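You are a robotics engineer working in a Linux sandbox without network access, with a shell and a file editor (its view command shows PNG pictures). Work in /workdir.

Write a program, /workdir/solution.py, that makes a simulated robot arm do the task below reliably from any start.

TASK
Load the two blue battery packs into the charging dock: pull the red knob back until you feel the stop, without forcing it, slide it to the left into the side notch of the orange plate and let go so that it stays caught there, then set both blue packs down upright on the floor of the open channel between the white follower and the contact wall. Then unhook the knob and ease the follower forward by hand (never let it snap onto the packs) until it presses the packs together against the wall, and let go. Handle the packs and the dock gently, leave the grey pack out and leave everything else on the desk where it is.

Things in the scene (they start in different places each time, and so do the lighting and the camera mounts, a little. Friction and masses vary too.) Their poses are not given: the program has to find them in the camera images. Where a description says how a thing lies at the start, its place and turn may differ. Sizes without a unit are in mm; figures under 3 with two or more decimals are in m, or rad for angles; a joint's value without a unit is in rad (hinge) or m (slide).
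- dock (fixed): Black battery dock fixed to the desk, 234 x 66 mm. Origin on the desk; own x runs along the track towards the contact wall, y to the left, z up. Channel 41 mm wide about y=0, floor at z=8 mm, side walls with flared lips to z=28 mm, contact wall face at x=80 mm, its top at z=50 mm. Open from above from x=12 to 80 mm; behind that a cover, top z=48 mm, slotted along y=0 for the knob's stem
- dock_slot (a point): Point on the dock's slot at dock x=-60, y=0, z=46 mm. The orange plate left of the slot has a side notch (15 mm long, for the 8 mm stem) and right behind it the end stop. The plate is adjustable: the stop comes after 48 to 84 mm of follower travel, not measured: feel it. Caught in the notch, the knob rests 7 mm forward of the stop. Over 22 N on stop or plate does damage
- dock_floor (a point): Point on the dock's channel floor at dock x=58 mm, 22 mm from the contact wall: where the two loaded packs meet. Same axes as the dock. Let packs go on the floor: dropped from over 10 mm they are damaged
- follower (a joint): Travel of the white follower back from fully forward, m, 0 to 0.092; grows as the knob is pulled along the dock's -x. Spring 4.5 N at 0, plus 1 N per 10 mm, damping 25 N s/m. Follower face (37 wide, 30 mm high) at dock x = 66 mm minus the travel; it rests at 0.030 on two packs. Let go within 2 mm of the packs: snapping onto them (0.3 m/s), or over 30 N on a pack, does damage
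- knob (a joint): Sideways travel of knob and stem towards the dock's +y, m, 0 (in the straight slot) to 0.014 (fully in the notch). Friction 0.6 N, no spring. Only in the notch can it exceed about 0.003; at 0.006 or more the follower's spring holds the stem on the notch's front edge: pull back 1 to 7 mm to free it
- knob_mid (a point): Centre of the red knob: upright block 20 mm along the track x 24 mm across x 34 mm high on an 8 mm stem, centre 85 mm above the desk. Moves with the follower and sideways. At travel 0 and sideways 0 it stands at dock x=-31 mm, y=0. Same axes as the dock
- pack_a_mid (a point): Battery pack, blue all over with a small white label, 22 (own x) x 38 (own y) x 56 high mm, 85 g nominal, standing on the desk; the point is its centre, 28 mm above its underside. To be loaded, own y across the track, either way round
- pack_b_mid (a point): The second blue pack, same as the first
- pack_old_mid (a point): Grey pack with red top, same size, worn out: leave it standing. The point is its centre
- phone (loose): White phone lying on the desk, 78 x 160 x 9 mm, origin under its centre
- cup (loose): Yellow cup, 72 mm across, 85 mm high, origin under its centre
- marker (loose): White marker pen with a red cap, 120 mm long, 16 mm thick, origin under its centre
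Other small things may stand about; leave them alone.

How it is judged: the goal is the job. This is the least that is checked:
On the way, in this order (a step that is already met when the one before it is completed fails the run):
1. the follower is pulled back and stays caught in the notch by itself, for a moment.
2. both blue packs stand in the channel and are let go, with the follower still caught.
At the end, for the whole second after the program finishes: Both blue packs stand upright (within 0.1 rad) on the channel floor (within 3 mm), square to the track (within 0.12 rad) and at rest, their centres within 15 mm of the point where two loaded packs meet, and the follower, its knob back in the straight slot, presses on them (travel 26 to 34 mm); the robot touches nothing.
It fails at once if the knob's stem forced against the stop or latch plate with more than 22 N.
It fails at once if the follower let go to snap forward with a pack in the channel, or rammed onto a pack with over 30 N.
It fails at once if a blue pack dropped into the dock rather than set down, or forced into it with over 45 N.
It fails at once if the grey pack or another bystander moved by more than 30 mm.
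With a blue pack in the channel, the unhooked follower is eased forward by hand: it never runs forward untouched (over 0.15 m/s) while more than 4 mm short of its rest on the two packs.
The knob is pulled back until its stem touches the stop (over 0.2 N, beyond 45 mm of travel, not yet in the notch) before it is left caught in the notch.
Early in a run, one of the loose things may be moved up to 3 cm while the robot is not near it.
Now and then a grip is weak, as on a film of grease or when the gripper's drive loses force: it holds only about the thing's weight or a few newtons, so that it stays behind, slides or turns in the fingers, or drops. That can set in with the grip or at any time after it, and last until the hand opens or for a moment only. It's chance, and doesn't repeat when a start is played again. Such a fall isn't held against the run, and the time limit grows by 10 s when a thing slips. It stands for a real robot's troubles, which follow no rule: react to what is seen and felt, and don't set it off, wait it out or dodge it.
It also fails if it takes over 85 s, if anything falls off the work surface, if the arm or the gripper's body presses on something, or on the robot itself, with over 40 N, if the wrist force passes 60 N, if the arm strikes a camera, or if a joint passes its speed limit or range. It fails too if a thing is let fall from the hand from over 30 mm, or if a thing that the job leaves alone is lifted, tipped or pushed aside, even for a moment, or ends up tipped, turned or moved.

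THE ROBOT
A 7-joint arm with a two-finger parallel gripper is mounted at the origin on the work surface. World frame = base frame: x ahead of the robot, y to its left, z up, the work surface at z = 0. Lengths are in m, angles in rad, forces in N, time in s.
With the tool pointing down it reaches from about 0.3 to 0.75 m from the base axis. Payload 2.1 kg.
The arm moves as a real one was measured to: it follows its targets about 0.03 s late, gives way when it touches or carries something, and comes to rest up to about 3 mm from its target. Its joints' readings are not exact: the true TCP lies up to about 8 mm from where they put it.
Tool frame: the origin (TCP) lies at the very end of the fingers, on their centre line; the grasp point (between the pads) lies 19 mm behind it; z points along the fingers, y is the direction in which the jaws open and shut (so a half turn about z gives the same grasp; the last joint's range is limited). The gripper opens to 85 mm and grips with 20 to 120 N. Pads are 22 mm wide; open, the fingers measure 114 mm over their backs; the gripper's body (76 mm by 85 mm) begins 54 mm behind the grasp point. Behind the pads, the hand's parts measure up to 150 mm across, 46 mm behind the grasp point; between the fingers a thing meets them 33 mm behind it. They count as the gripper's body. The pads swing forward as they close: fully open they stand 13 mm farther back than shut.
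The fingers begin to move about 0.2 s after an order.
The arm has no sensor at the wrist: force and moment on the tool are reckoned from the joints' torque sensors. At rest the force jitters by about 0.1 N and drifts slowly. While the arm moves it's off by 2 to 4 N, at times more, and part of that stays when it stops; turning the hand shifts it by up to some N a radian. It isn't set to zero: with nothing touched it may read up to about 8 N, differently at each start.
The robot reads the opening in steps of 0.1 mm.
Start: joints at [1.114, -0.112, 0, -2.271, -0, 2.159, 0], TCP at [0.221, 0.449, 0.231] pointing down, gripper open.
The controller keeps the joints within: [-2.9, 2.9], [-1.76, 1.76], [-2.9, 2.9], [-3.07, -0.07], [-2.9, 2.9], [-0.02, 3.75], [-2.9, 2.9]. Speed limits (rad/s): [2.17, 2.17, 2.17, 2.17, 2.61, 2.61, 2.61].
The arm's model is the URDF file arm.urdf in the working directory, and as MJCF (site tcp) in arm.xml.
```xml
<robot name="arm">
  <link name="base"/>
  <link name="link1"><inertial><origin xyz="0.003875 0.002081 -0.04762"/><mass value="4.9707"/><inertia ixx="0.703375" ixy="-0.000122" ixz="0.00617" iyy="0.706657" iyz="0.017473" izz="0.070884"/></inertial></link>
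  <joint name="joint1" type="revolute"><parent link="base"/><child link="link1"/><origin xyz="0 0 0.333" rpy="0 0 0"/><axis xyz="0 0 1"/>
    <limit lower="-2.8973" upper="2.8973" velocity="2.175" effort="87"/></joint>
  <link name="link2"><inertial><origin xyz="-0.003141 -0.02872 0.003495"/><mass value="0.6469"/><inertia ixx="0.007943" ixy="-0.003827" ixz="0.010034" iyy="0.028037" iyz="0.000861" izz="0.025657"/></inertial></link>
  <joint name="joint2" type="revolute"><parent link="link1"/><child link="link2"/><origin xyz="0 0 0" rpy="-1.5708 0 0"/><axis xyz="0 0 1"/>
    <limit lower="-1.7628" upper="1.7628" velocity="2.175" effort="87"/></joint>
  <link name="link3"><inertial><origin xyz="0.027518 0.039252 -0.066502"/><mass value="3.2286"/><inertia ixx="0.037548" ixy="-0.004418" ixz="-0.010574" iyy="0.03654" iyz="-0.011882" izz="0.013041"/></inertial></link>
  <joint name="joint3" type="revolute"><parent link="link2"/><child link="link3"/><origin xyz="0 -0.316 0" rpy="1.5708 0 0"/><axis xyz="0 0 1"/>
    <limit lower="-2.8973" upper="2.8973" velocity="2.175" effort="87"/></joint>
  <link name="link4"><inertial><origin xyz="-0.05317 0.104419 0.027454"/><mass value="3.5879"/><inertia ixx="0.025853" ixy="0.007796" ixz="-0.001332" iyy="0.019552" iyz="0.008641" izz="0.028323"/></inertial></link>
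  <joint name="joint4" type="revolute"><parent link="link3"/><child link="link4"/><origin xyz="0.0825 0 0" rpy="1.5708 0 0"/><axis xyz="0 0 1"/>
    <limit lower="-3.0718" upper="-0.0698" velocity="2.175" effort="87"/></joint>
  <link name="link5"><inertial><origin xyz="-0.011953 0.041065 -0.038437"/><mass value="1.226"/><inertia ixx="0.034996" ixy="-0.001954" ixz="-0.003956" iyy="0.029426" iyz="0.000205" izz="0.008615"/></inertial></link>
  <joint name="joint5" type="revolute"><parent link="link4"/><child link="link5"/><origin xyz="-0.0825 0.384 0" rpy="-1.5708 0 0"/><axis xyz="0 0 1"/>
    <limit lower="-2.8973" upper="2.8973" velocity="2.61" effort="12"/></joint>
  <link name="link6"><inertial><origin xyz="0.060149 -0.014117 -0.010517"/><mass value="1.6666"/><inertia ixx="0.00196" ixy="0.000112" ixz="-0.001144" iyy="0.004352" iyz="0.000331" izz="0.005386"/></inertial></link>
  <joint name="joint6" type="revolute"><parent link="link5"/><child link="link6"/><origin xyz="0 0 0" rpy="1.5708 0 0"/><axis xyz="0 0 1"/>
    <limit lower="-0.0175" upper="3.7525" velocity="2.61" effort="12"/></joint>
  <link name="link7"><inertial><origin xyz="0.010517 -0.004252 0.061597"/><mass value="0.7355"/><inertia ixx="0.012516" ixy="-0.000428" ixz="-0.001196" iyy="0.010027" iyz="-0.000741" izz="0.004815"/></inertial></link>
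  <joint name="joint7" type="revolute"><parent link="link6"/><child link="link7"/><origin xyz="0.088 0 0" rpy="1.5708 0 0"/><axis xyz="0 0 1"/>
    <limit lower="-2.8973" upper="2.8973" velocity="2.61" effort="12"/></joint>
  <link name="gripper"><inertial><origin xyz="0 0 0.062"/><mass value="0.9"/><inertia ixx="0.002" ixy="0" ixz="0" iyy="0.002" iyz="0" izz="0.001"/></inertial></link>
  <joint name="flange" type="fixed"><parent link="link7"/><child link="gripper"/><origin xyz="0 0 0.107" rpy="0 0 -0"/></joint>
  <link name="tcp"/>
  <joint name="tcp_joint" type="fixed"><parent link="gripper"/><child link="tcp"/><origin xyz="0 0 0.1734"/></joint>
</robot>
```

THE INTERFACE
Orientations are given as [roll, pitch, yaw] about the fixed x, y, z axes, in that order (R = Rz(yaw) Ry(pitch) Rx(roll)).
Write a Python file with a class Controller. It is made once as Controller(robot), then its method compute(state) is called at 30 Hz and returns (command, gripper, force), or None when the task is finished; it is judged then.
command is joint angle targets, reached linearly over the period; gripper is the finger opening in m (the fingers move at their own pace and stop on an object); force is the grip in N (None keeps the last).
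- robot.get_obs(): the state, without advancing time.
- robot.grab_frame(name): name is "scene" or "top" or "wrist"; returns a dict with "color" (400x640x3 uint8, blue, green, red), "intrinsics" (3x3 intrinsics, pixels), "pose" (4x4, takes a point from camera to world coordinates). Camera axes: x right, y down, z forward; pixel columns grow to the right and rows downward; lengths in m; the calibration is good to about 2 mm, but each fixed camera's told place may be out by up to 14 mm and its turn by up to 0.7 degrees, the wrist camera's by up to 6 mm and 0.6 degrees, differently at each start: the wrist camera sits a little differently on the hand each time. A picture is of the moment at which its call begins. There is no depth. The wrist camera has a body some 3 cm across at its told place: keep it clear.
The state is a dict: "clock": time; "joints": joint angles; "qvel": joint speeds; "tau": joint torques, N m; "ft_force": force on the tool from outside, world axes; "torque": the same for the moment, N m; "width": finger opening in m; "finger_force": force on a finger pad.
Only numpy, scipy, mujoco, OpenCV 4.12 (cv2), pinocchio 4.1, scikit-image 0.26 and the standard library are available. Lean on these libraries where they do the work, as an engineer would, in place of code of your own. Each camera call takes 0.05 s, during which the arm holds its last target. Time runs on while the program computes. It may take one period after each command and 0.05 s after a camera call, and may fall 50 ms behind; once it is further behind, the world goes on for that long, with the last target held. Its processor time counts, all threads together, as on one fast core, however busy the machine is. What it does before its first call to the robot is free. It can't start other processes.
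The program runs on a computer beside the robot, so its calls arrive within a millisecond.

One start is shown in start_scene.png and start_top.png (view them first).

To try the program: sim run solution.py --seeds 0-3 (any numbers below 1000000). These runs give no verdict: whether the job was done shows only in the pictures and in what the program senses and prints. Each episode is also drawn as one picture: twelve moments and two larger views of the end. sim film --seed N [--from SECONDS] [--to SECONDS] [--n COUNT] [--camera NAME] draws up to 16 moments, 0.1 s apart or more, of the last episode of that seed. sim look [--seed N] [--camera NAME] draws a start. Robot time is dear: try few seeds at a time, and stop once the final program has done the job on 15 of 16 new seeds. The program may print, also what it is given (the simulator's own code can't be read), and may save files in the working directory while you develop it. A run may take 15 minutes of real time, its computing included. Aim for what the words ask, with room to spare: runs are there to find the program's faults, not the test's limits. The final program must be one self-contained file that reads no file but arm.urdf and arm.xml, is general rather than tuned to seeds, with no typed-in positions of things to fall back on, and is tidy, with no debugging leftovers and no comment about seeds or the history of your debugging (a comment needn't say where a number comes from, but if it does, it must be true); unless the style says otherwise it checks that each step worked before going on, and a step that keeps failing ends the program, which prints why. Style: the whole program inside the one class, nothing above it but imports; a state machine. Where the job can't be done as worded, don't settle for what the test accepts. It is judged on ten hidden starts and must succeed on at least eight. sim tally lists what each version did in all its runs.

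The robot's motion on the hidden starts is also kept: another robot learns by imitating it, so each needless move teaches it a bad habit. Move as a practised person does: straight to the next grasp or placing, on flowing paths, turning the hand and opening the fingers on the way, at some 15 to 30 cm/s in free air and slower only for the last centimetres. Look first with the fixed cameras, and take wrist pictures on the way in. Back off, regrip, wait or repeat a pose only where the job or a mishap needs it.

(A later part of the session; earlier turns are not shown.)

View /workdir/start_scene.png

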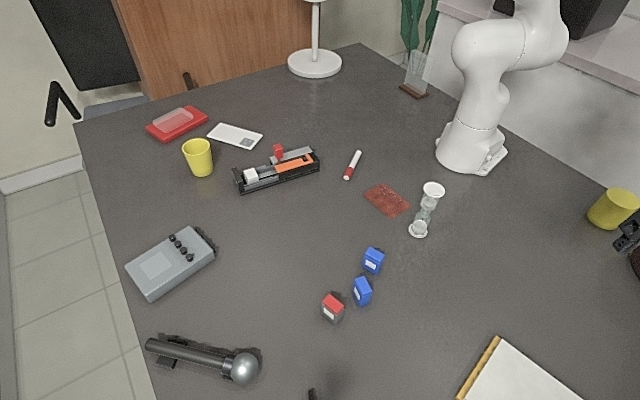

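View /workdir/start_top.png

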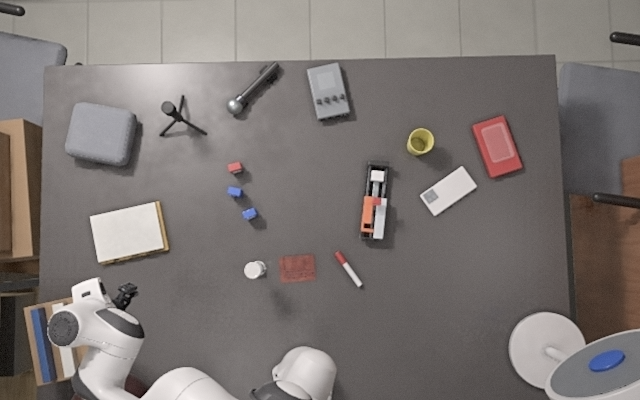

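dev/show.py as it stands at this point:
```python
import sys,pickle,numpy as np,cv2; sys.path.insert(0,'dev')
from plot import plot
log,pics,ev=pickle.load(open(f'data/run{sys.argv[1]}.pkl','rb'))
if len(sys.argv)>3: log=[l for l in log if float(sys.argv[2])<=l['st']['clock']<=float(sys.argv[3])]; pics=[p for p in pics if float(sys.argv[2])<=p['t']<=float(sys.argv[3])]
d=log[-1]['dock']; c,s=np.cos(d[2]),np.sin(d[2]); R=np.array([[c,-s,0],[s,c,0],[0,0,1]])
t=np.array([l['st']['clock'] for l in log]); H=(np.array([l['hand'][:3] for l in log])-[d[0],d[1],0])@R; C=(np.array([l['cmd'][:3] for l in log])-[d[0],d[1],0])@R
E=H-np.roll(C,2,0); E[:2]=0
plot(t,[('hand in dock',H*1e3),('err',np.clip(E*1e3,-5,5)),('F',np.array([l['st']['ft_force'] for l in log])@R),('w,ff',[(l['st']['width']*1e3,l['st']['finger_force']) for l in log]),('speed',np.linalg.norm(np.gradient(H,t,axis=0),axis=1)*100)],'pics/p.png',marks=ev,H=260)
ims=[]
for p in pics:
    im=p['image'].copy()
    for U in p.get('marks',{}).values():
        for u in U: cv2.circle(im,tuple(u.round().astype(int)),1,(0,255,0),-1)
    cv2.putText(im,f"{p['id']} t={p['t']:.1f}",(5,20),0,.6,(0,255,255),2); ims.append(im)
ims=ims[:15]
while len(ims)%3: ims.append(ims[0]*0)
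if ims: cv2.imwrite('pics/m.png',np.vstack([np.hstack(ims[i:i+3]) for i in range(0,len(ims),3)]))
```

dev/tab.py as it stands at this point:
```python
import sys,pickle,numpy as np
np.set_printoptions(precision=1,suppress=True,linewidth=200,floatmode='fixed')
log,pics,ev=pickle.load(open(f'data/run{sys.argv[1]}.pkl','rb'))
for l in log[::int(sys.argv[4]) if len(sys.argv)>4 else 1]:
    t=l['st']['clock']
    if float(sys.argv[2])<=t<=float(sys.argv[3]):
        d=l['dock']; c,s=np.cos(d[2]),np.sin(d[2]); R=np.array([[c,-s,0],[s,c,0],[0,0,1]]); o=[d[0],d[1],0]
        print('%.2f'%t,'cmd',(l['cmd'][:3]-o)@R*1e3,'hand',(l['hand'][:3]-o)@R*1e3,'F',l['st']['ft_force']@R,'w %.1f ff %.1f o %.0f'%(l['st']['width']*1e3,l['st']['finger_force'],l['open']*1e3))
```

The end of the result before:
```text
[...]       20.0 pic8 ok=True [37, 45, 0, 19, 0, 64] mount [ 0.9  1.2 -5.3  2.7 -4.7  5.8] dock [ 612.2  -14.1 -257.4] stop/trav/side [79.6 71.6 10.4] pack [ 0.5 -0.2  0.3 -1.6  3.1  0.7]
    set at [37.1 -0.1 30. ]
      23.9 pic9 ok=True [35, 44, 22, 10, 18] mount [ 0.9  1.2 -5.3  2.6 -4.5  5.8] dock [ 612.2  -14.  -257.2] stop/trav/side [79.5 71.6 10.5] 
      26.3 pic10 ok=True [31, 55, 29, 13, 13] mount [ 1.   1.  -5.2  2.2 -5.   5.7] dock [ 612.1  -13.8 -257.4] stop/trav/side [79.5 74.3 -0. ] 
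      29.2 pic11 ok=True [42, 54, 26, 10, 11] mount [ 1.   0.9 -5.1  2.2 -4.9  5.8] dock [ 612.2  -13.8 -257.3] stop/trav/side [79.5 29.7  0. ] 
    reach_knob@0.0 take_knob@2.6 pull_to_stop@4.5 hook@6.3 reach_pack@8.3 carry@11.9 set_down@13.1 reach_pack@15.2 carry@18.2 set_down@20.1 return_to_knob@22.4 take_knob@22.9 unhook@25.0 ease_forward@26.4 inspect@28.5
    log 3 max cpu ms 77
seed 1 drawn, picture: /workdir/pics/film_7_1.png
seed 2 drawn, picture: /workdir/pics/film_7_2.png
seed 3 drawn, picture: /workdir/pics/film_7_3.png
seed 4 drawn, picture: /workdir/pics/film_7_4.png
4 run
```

```bash
cd /workdir; python dev/show.py 2; cp pics/m.png pics/m2.png; python dev/show.py 4; python dev/tab.py 4 15.4 16.9; echo; python dev/tab.py 3 21 22.4
```

View /workdir/pics/m2.png

View /workdir/pics/m.png

View /workdir/pics/p.png

```text
15.42 cmd [62.4 -0.5 50.7] hand [62.0 -0.6 54.4] F [ 1.7 -2.6 -0.5] w 37.7 ff 18.5 o 0
15.45 cmd [62.4 -0.5 48.8] hand [62.0 -0.6 51.4] F [ 1.8 -3.0 -1.1] w 37.7 ff 18.5 o 0
15.48 cmd [62.4 -0.5 47.3] hand [62.1 -0.6 48.8] F [ 2.1 -2.5 -1.8] w 37.7 ff 18.5 o 0
15.52 cmd [62.4 -0.5 46.0] hand [62.1 -0.6 46.6] F [ 2.4 -2.3 -2.0] w 37.7 ff 18.5 o 0
15.55 cmd [62.4 -0.5 45.0] hand [62.1 -0.6 44.9] F [ 2.0 -2.4 -2.0] w 37.7 ff 18.5 o 0
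15.58 cmd [62.4 -0.5 44.2] hand [62.2 -0.6 43.7] F [ 1.9 -2.2 -1.9] w 37.7 ff 18.5 o 0
15.62 cmd [62.4 -0.5 43.6] hand [62.2 -0.7 43.0] F [ 2.1 -2.1 -1.0] w 37.7 ff 18.5 o 0
15.65 cmd [62.4 -0.5 43.1] hand [62.3 -0.7 42.7] F [ 2.4 -2.1 -0.8] w 37.7 ff 18.5 o 0
15.68 cmd [62.4 -0.5 42.7] hand [62.3 -0.7 42.5] F [ 2.4 -2.1 -0.6] w 37.7 ff 18.5 o 0
15.72 cmd [62.4 -0.5 42.3] hand [62.3 -0.7 42.5] F [ 2.5 -2.2 -0.6] w 37.7 ff 18.5 o 0
15.75 cmd [62.4 -0.5 41.9] hand [62.3 -0.7 42.4] F [ 2.7 -2.1 -0.4] w 37.7 ff 18.5 o 0
15.78 cmd [62.4 -0.5 41.5] hand [62.3 -0.7 42.3] F [ 2.8 -2.1 -0.1] w 37.7 ff 18.5 o 0
15.82 cmd [62.4 -0.5 41.1] hand [62.2 -0.6 42.1] F [ 2.6 -2.3  0.0] w 37.7 ff 18.5 o 0
15.85 cmd [62.4 -0.5 40.7] hand [62.2 -0.6 41.7] F [ 2.6 -2.2 -0.2] w 37.7 ff 18.5 o 0
15.88 cmd [62.4 -0.5 40.3] hand [62.2 -0.6 41.1] F [ 2.4 -2.3 -0.2] w 37.7 ff 18.5 o 0
15.92 cmd [62.4 -0.5 39.9] hand [62.2 -0.6 40.6] F [ 2.5 -2.3 -0.1] w 37.7 ff 18.5 o 0
15.95 cmd [62.4 -0.5 39.5] hand [62.2 -0.6 40.0] F [ 2.5 -2.4  0.2] w 37.7 ff 18.5 o 0
15.98 cmd [62.4 -0.5 39.1] hand [62.2 -0.6 39.4] F [ 2.6 -2.8  0.3] w 37.7 ff 18.5 o 0
16.02 cmd [62.4 -0.5 38.7] hand [62.2 -0.6 38.9] F [ 2.3 -2.6 -0.2] w 37.7 ff 18.5 o 0
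16.05 cmd [62.4 -0.5 38.3] hand [62.2 -0.6 38.5] F [ 2.5 -2.6 -0.4] w 37.7 ff 18.5 o 0
16.08 cmd [62.4 -0.5 37.9] hand [62.2 -0.6 38.2] F [ 2.4 -2.5 -0.7] w 37.7 ff 18.5 o 0
16.12 cmd [62.4 -0.5 37.5] hand [62.2 -0.6 37.8] F [ 2.1 -2.7 -0.2] w 37.7 ff 18.5 o 0
16.15 cmd [62.4 -0.5 37.1] hand [62.2 -0.6 37.5] F [ 2.2 -2.7 -0.3] w 37.7 ff 18.5 o 0
16.18 cmd [62.4 -0.5 36.7] hand [62.2 -0.6 37.2] F [ 2.2 -2.8 -0.1] w 37.7 ff 18.5 o 0
16.22 cmd [62.4 -0.5 36.3] hand [62.2 -0.6 36.8] F [ 1.9 -2.6  0.2] w 37.7 ff 18.5 o 0
16.25 cmd [62.4 -0.5 35.9] hand [62.2 -0.6 36.5] F [ 2.0 -2.5  0.3] w 37.7 ff 18.5 o 0
16.28 cmd [62.4 -0.5 35.5] hand [62.2 -0.6 36.1] F [ 1.8 -2.6  1.9] w 37.7 ff 18.7 o 0
16.32 cmd [62.4 -0.5 35.1] hand [62.4 -0.6 35.8] F [ 2.2 -2.3  1.6] w 37.7 ff 18.2 o 0
16.35 cmd [62.4 -0.5 34.7] hand [62.7 -0.6 35.7] F [ 2.3 -2.6  1.8] w 37.7 ff 18.3 o 0
16.38 cmd [62.4 -0.5 34.3] hand [62.7 -0.6 35.6] F [ 1.9 -2.5  2.4] w 37.7 ff 18.5 o 0
16.42 cmd [62.4 -0.5 33.9] hand [62.7 -0.6 35.5] F [ 1.8 -2.6  2.7] w 37.7 ff 18.5 o 0
16.45 cmd [62.4 -0.5 33.5] hand [62.7 -0.6 35.4] F [ 1.9 -2.7  2.9] w 37.7 ff 18.6 o 0
16.48 cmd [62.4 -0.5 33.1] hand [62.7 -0.6 35.1] F [ 2.0 -2.6  2.7] w 37.7 ff 18.7 o 0
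16.52 cmd [62.4 -0.5 32.7] hand [62.7 -0.6 34.8] F [ 1.8 -2.5  2.7] w 37.7 ff 18.6 o 0
16.55 cmd [62.4 -0.5 32.3] hand [62.7 -0.6 34.4] F [ 1.8 -2.6  2.4] w 37.7 ff 18.5 o 0
16.58 cmd [62.4 -0.5 31.9] hand [62.7 -0.6 33.9] F [ 1.5 -2.3  2.1] w 37.7 ff 18.5 o 0
16.62 cmd [62.4 -0.5 31.5] hand [62.7 -0.6 33.3] F [ 1.6 -2.5  2.2] w 37.7 ff 18.5 o 0
16.65 cmd [62.4 -0.5 31.5] hand [62.7 -0.6 32.8] F [ 1.3 -2.6  2.2] w 37.7 ff 18.5 o 50
16.68 cmd [62.4 -0.5 31.5] hand [62.7 -0.6 32.4] F [ 1.2 -2.7  1.8] w 37.7 ff 18.5 o 50
16.72 cmd [62.4 -0.5 31.5] hand [62.8 -0.6 32.2] F [-0.2 -2.4  0.9] w 37.7 ff 25.1 o 50
16.75 cmd [62.4 -0.5 31.5] hand [62.8 -0.6 32.2] F [ 1.2 -2.3  3.6] w 37.7 ff 25.8 o 50
16.78 cmd [62.4 -0.5 31.5] hand [62.8 -0.6 32.2] F [ 0.9 -2.5  1.8] w 37.7 ff 25.7 o 50
16.82 cmd [62.4 -0.5 31.5] hand [62.8 -0.6 32.2] F [ 0.6 -2.6  1.6] w 37.7 ff 25.6 o 50
16.85 cmd [62.4 -0.5 31.5] hand [62.8 -0.6 32.2] F [ 0.8 -2.5  1.7] w 37.7 ff 25.6 o 50
16.88 cmd [62.4 -0.5 31.6] hand [62.8 -0.6 32.1] F [ 1.0 -2.6  0.5] w 41.2 ff 0.0 o 50

21.02 cmd [38.1 -0.2 48.9] hand [37.9 -0.4 52.6] F [-5.8  4.1 -1.8] w 37.6 ff 27.2 o 0
21.05 cmd [38.1 -0.2 46.9] hand [38.0 -0.4 49.5] F [-5.9  3.6 -1.6] w 37.6 ff 27.2 o 0
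21.08 cmd [38.1 -0.2 45.2] hand [38.0 -0.4 46.8] F [-6.6  3.6 -1.2] w 37.6 ff 27.2 o 0
21.12 cmd [38.1 -0.2 43.8] hand [38.0 -0.4 44.6] F [-6.7  3.8 -1.1] w 37.6 ff 27.2 o 0
21.15 cmd [38.1 -0.2 42.7] hand [38.1 -0.3 42.8] F [-6.9  3.5 -0.8] w 37.6 ff 27.2 o 0
21.18 cmd [38.1 -0.2 41.9] hand [38.1 -0.3 41.6] F [-6.3  3.5 -0.5] w 37.6 ff 27.2 o 0
21.22 cmd [38.1 -0.2 41.3] hand [38.2 -0.3 40.7] F [-6.0  3.3 -0.7] w 37.6 ff 27.2 o 0
21.25 cmd [38.1 -0.2 40.8] hand [38.2 -0.3 40.3] F [-6.0  3.2 -0.3] w 37.6 ff 27.2 o 0
21.28 cmd [38.1 -0.2 40.4] hand [38.2 -0.3 40.1] F [-6.1  3.5 -0.4] w 37.6 ff 27.2 o 0
21.32 cmd [38.1 -0.2 40.0] hand [38.2 -0.3 40.0] F [-6.1  3.2  0.1] w 37.6 ff 27.2 o 0
21.35 cmd [38.1 -0.2 39.6] hand [38.2 -0.3 40.0] F [-6.0  3.2 -0.0] w 37.6 ff 27.2 o 0
21.38 cmd [38.1 -0.2 39.2] hand [38.2 -0.3 39.9] F [-6.0  3.4  0.1] w 37.6 ff 27.2 o 0
21.42 cmd [38.1 -0.2 38.8] hand [38.1 -0.3 39.7] F [-6.0  3.4  0.1] w 37.6 ff 27.2 o 0
21.45 cmd [38.1 -0.2 38.4] hand [38.1 -0.3 39.4] F [-6.0  3.4  0.2] w 37.6 ff 27.2 o 0
21.48 cmd [38.1 -0.2 38.0] hand [38.1 -0.3 38.9] F [-5.9  3.8  0.2] w 37.6 ff 27.2 o 0
21.52 cmd [38.1 -0.2 37.6] hand [38.1 -0.3 38.3] F [-6.1  3.8  0.0] w 37.6 ff 27.2 o 0
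21.55 cmd [38.1 -0.2 37.2] hand [38.1 -0.3 37.7] F [-6.3  3.7 -0.0] w 37.6 ff 27.2 o 0
21.58 cmd [38.1 -0.2 36.8] hand [38.0 -0.3 37.2] F [-6.5  4.0  0.3] w 37.6 ff 27.2 o 0
21.62 cmd [38.1 -0.2 36.4] hand [38.0 -0.3 36.6] F [-6.2  4.1 -0.1] w 37.6 ff 27.2 o 0
21.65 cmd [38.1 -0.2 36.0] hand [38.0 -0.3 36.2] F [-6.3  4.2  0.4] w 37.6 ff 27.2 o 0
21.68 cmd [38.1 -0.2 35.6] hand [38.1 -0.3 35.8] F [-6.1  4.5  0.7] w 37.6 ff 27.2 o 0
21.72 cmd [38.1 -0.2 35.2] hand [38.1 -0.3 35.5] F [-6.0  4.3  0.7] w 37.6 ff 27.2 o 0
21.75 cmd [38.1 -0.2 34.8] hand [38.1 -0.3 35.3] F [-6.6  3.8  2.7] w 37.6 ff 27.6 o 0
21.78 cmd [38.1 -0.2 34.4] hand [38.1 -0.3 35.3] F [-6.3  3.7  2.3] w 37.6 ff 27.5 o 0
21.82 cmd [38.1 -0.2 34.0] hand [38.1 -0.3 35.3] F [-6.5  3.8  3.0] w 37.6 ff 27.5 o 0
21.85 cmd [38.1 -0.2 33.6] hand [38.1 -0.3 35.3] F [-6.7  3.7  3.8] w 37.6 ff 27.5 o 0
21.88 cmd [38.1 -0.2 33.2] hand [38.1 -0.3 35.2] F [-6.6  3.4  4.1] w 37.6 ff 27.6 o 0
21.92 cmd [38.1 -0.2 32.8] hand [38.1 -0.3 35.1] F [-6.3  3.5  4.1] w 37.6 ff 27.7 o 0
21.95 cmd [38.1 -0.2 32.4] hand [38.1 -0.3 34.9] F [-6.4  3.3  4.1] w 37.6 ff 27.8 o 0
21.98 cmd [38.1 -0.2 32.0] hand [38.1 -0.3 34.5] F [-6.0  3.6  4.2] w 37.6 ff 28.1 o 0
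22.02 cmd [38.1 -0.2 31.6] hand [38.2 -0.3 34.0] F [-5.6  4.2  4.0] w 37.6 ff 27.9 o 0
22.05 cmd [38.1 -0.2 31.2] hand [38.2 -0.3 33.5] F [-5.3  4.1  4.0] w 37.6 ff 27.1 o 0
22.08 cmd [38.1 -0.2 30.8] hand [38.2 -0.3 32.9] F [-5.5  3.7  3.8] w 37.6 ff 26.9 o 0
22.12 cmd [38.1 -0.2 30.4] hand [38.3 -0.3 32.4] F [-5.2  3.9  3.5] w 37.6 ff 26.9 o 0
22.15 cmd [38.1 -0.2 30.0] hand [38.3 -0.3 31.9] F [-5.2  3.6  3.5] w 37.6 ff 26.9 o 0
22.18 cmd [38.1 -0.2 29.6] hand [38.3 -0.3 31.4] F [-5.3  3.8  3.6] w 37.7 ff 26.9 o 0
22.22 cmd [38.1 -0.2 29.6] hand [38.3 -0.3 31.1] F [-5.0  4.1  3.6] w 37.7 ff 26.9 o 50
22.25 cmd [38.1 -0.2 29.6] hand [38.3 -0.3 30.8] F [-5.1  4.2  3.7] w 37.7 ff 26.9 o 50
22.28 cmd [38.1 -0.2 29.6] hand [38.3 -0.3 30.6] F [-5.0  4.3  3.4] w 37.7 ff 26.9 o 50
22.32 cmd [38.1 -0.2 29.6] hand [38.3 -0.3 30.5] F [-5.3  4.1  3.6] w 37.7 ff 26.8 o 50
22.35 cmd [38.1 -0.2 29.6] hand [38.3 -0.3 30.5] F [-5.1  4.2  3.2] w 37.7 ff 26.8 o 50
22.38 cmd [38.1 -0.2 29.6] hand [38.3 -0.3 30.5] F [-4.9  4.2  3.2] w 37.7 ff 26.8 o 50
```

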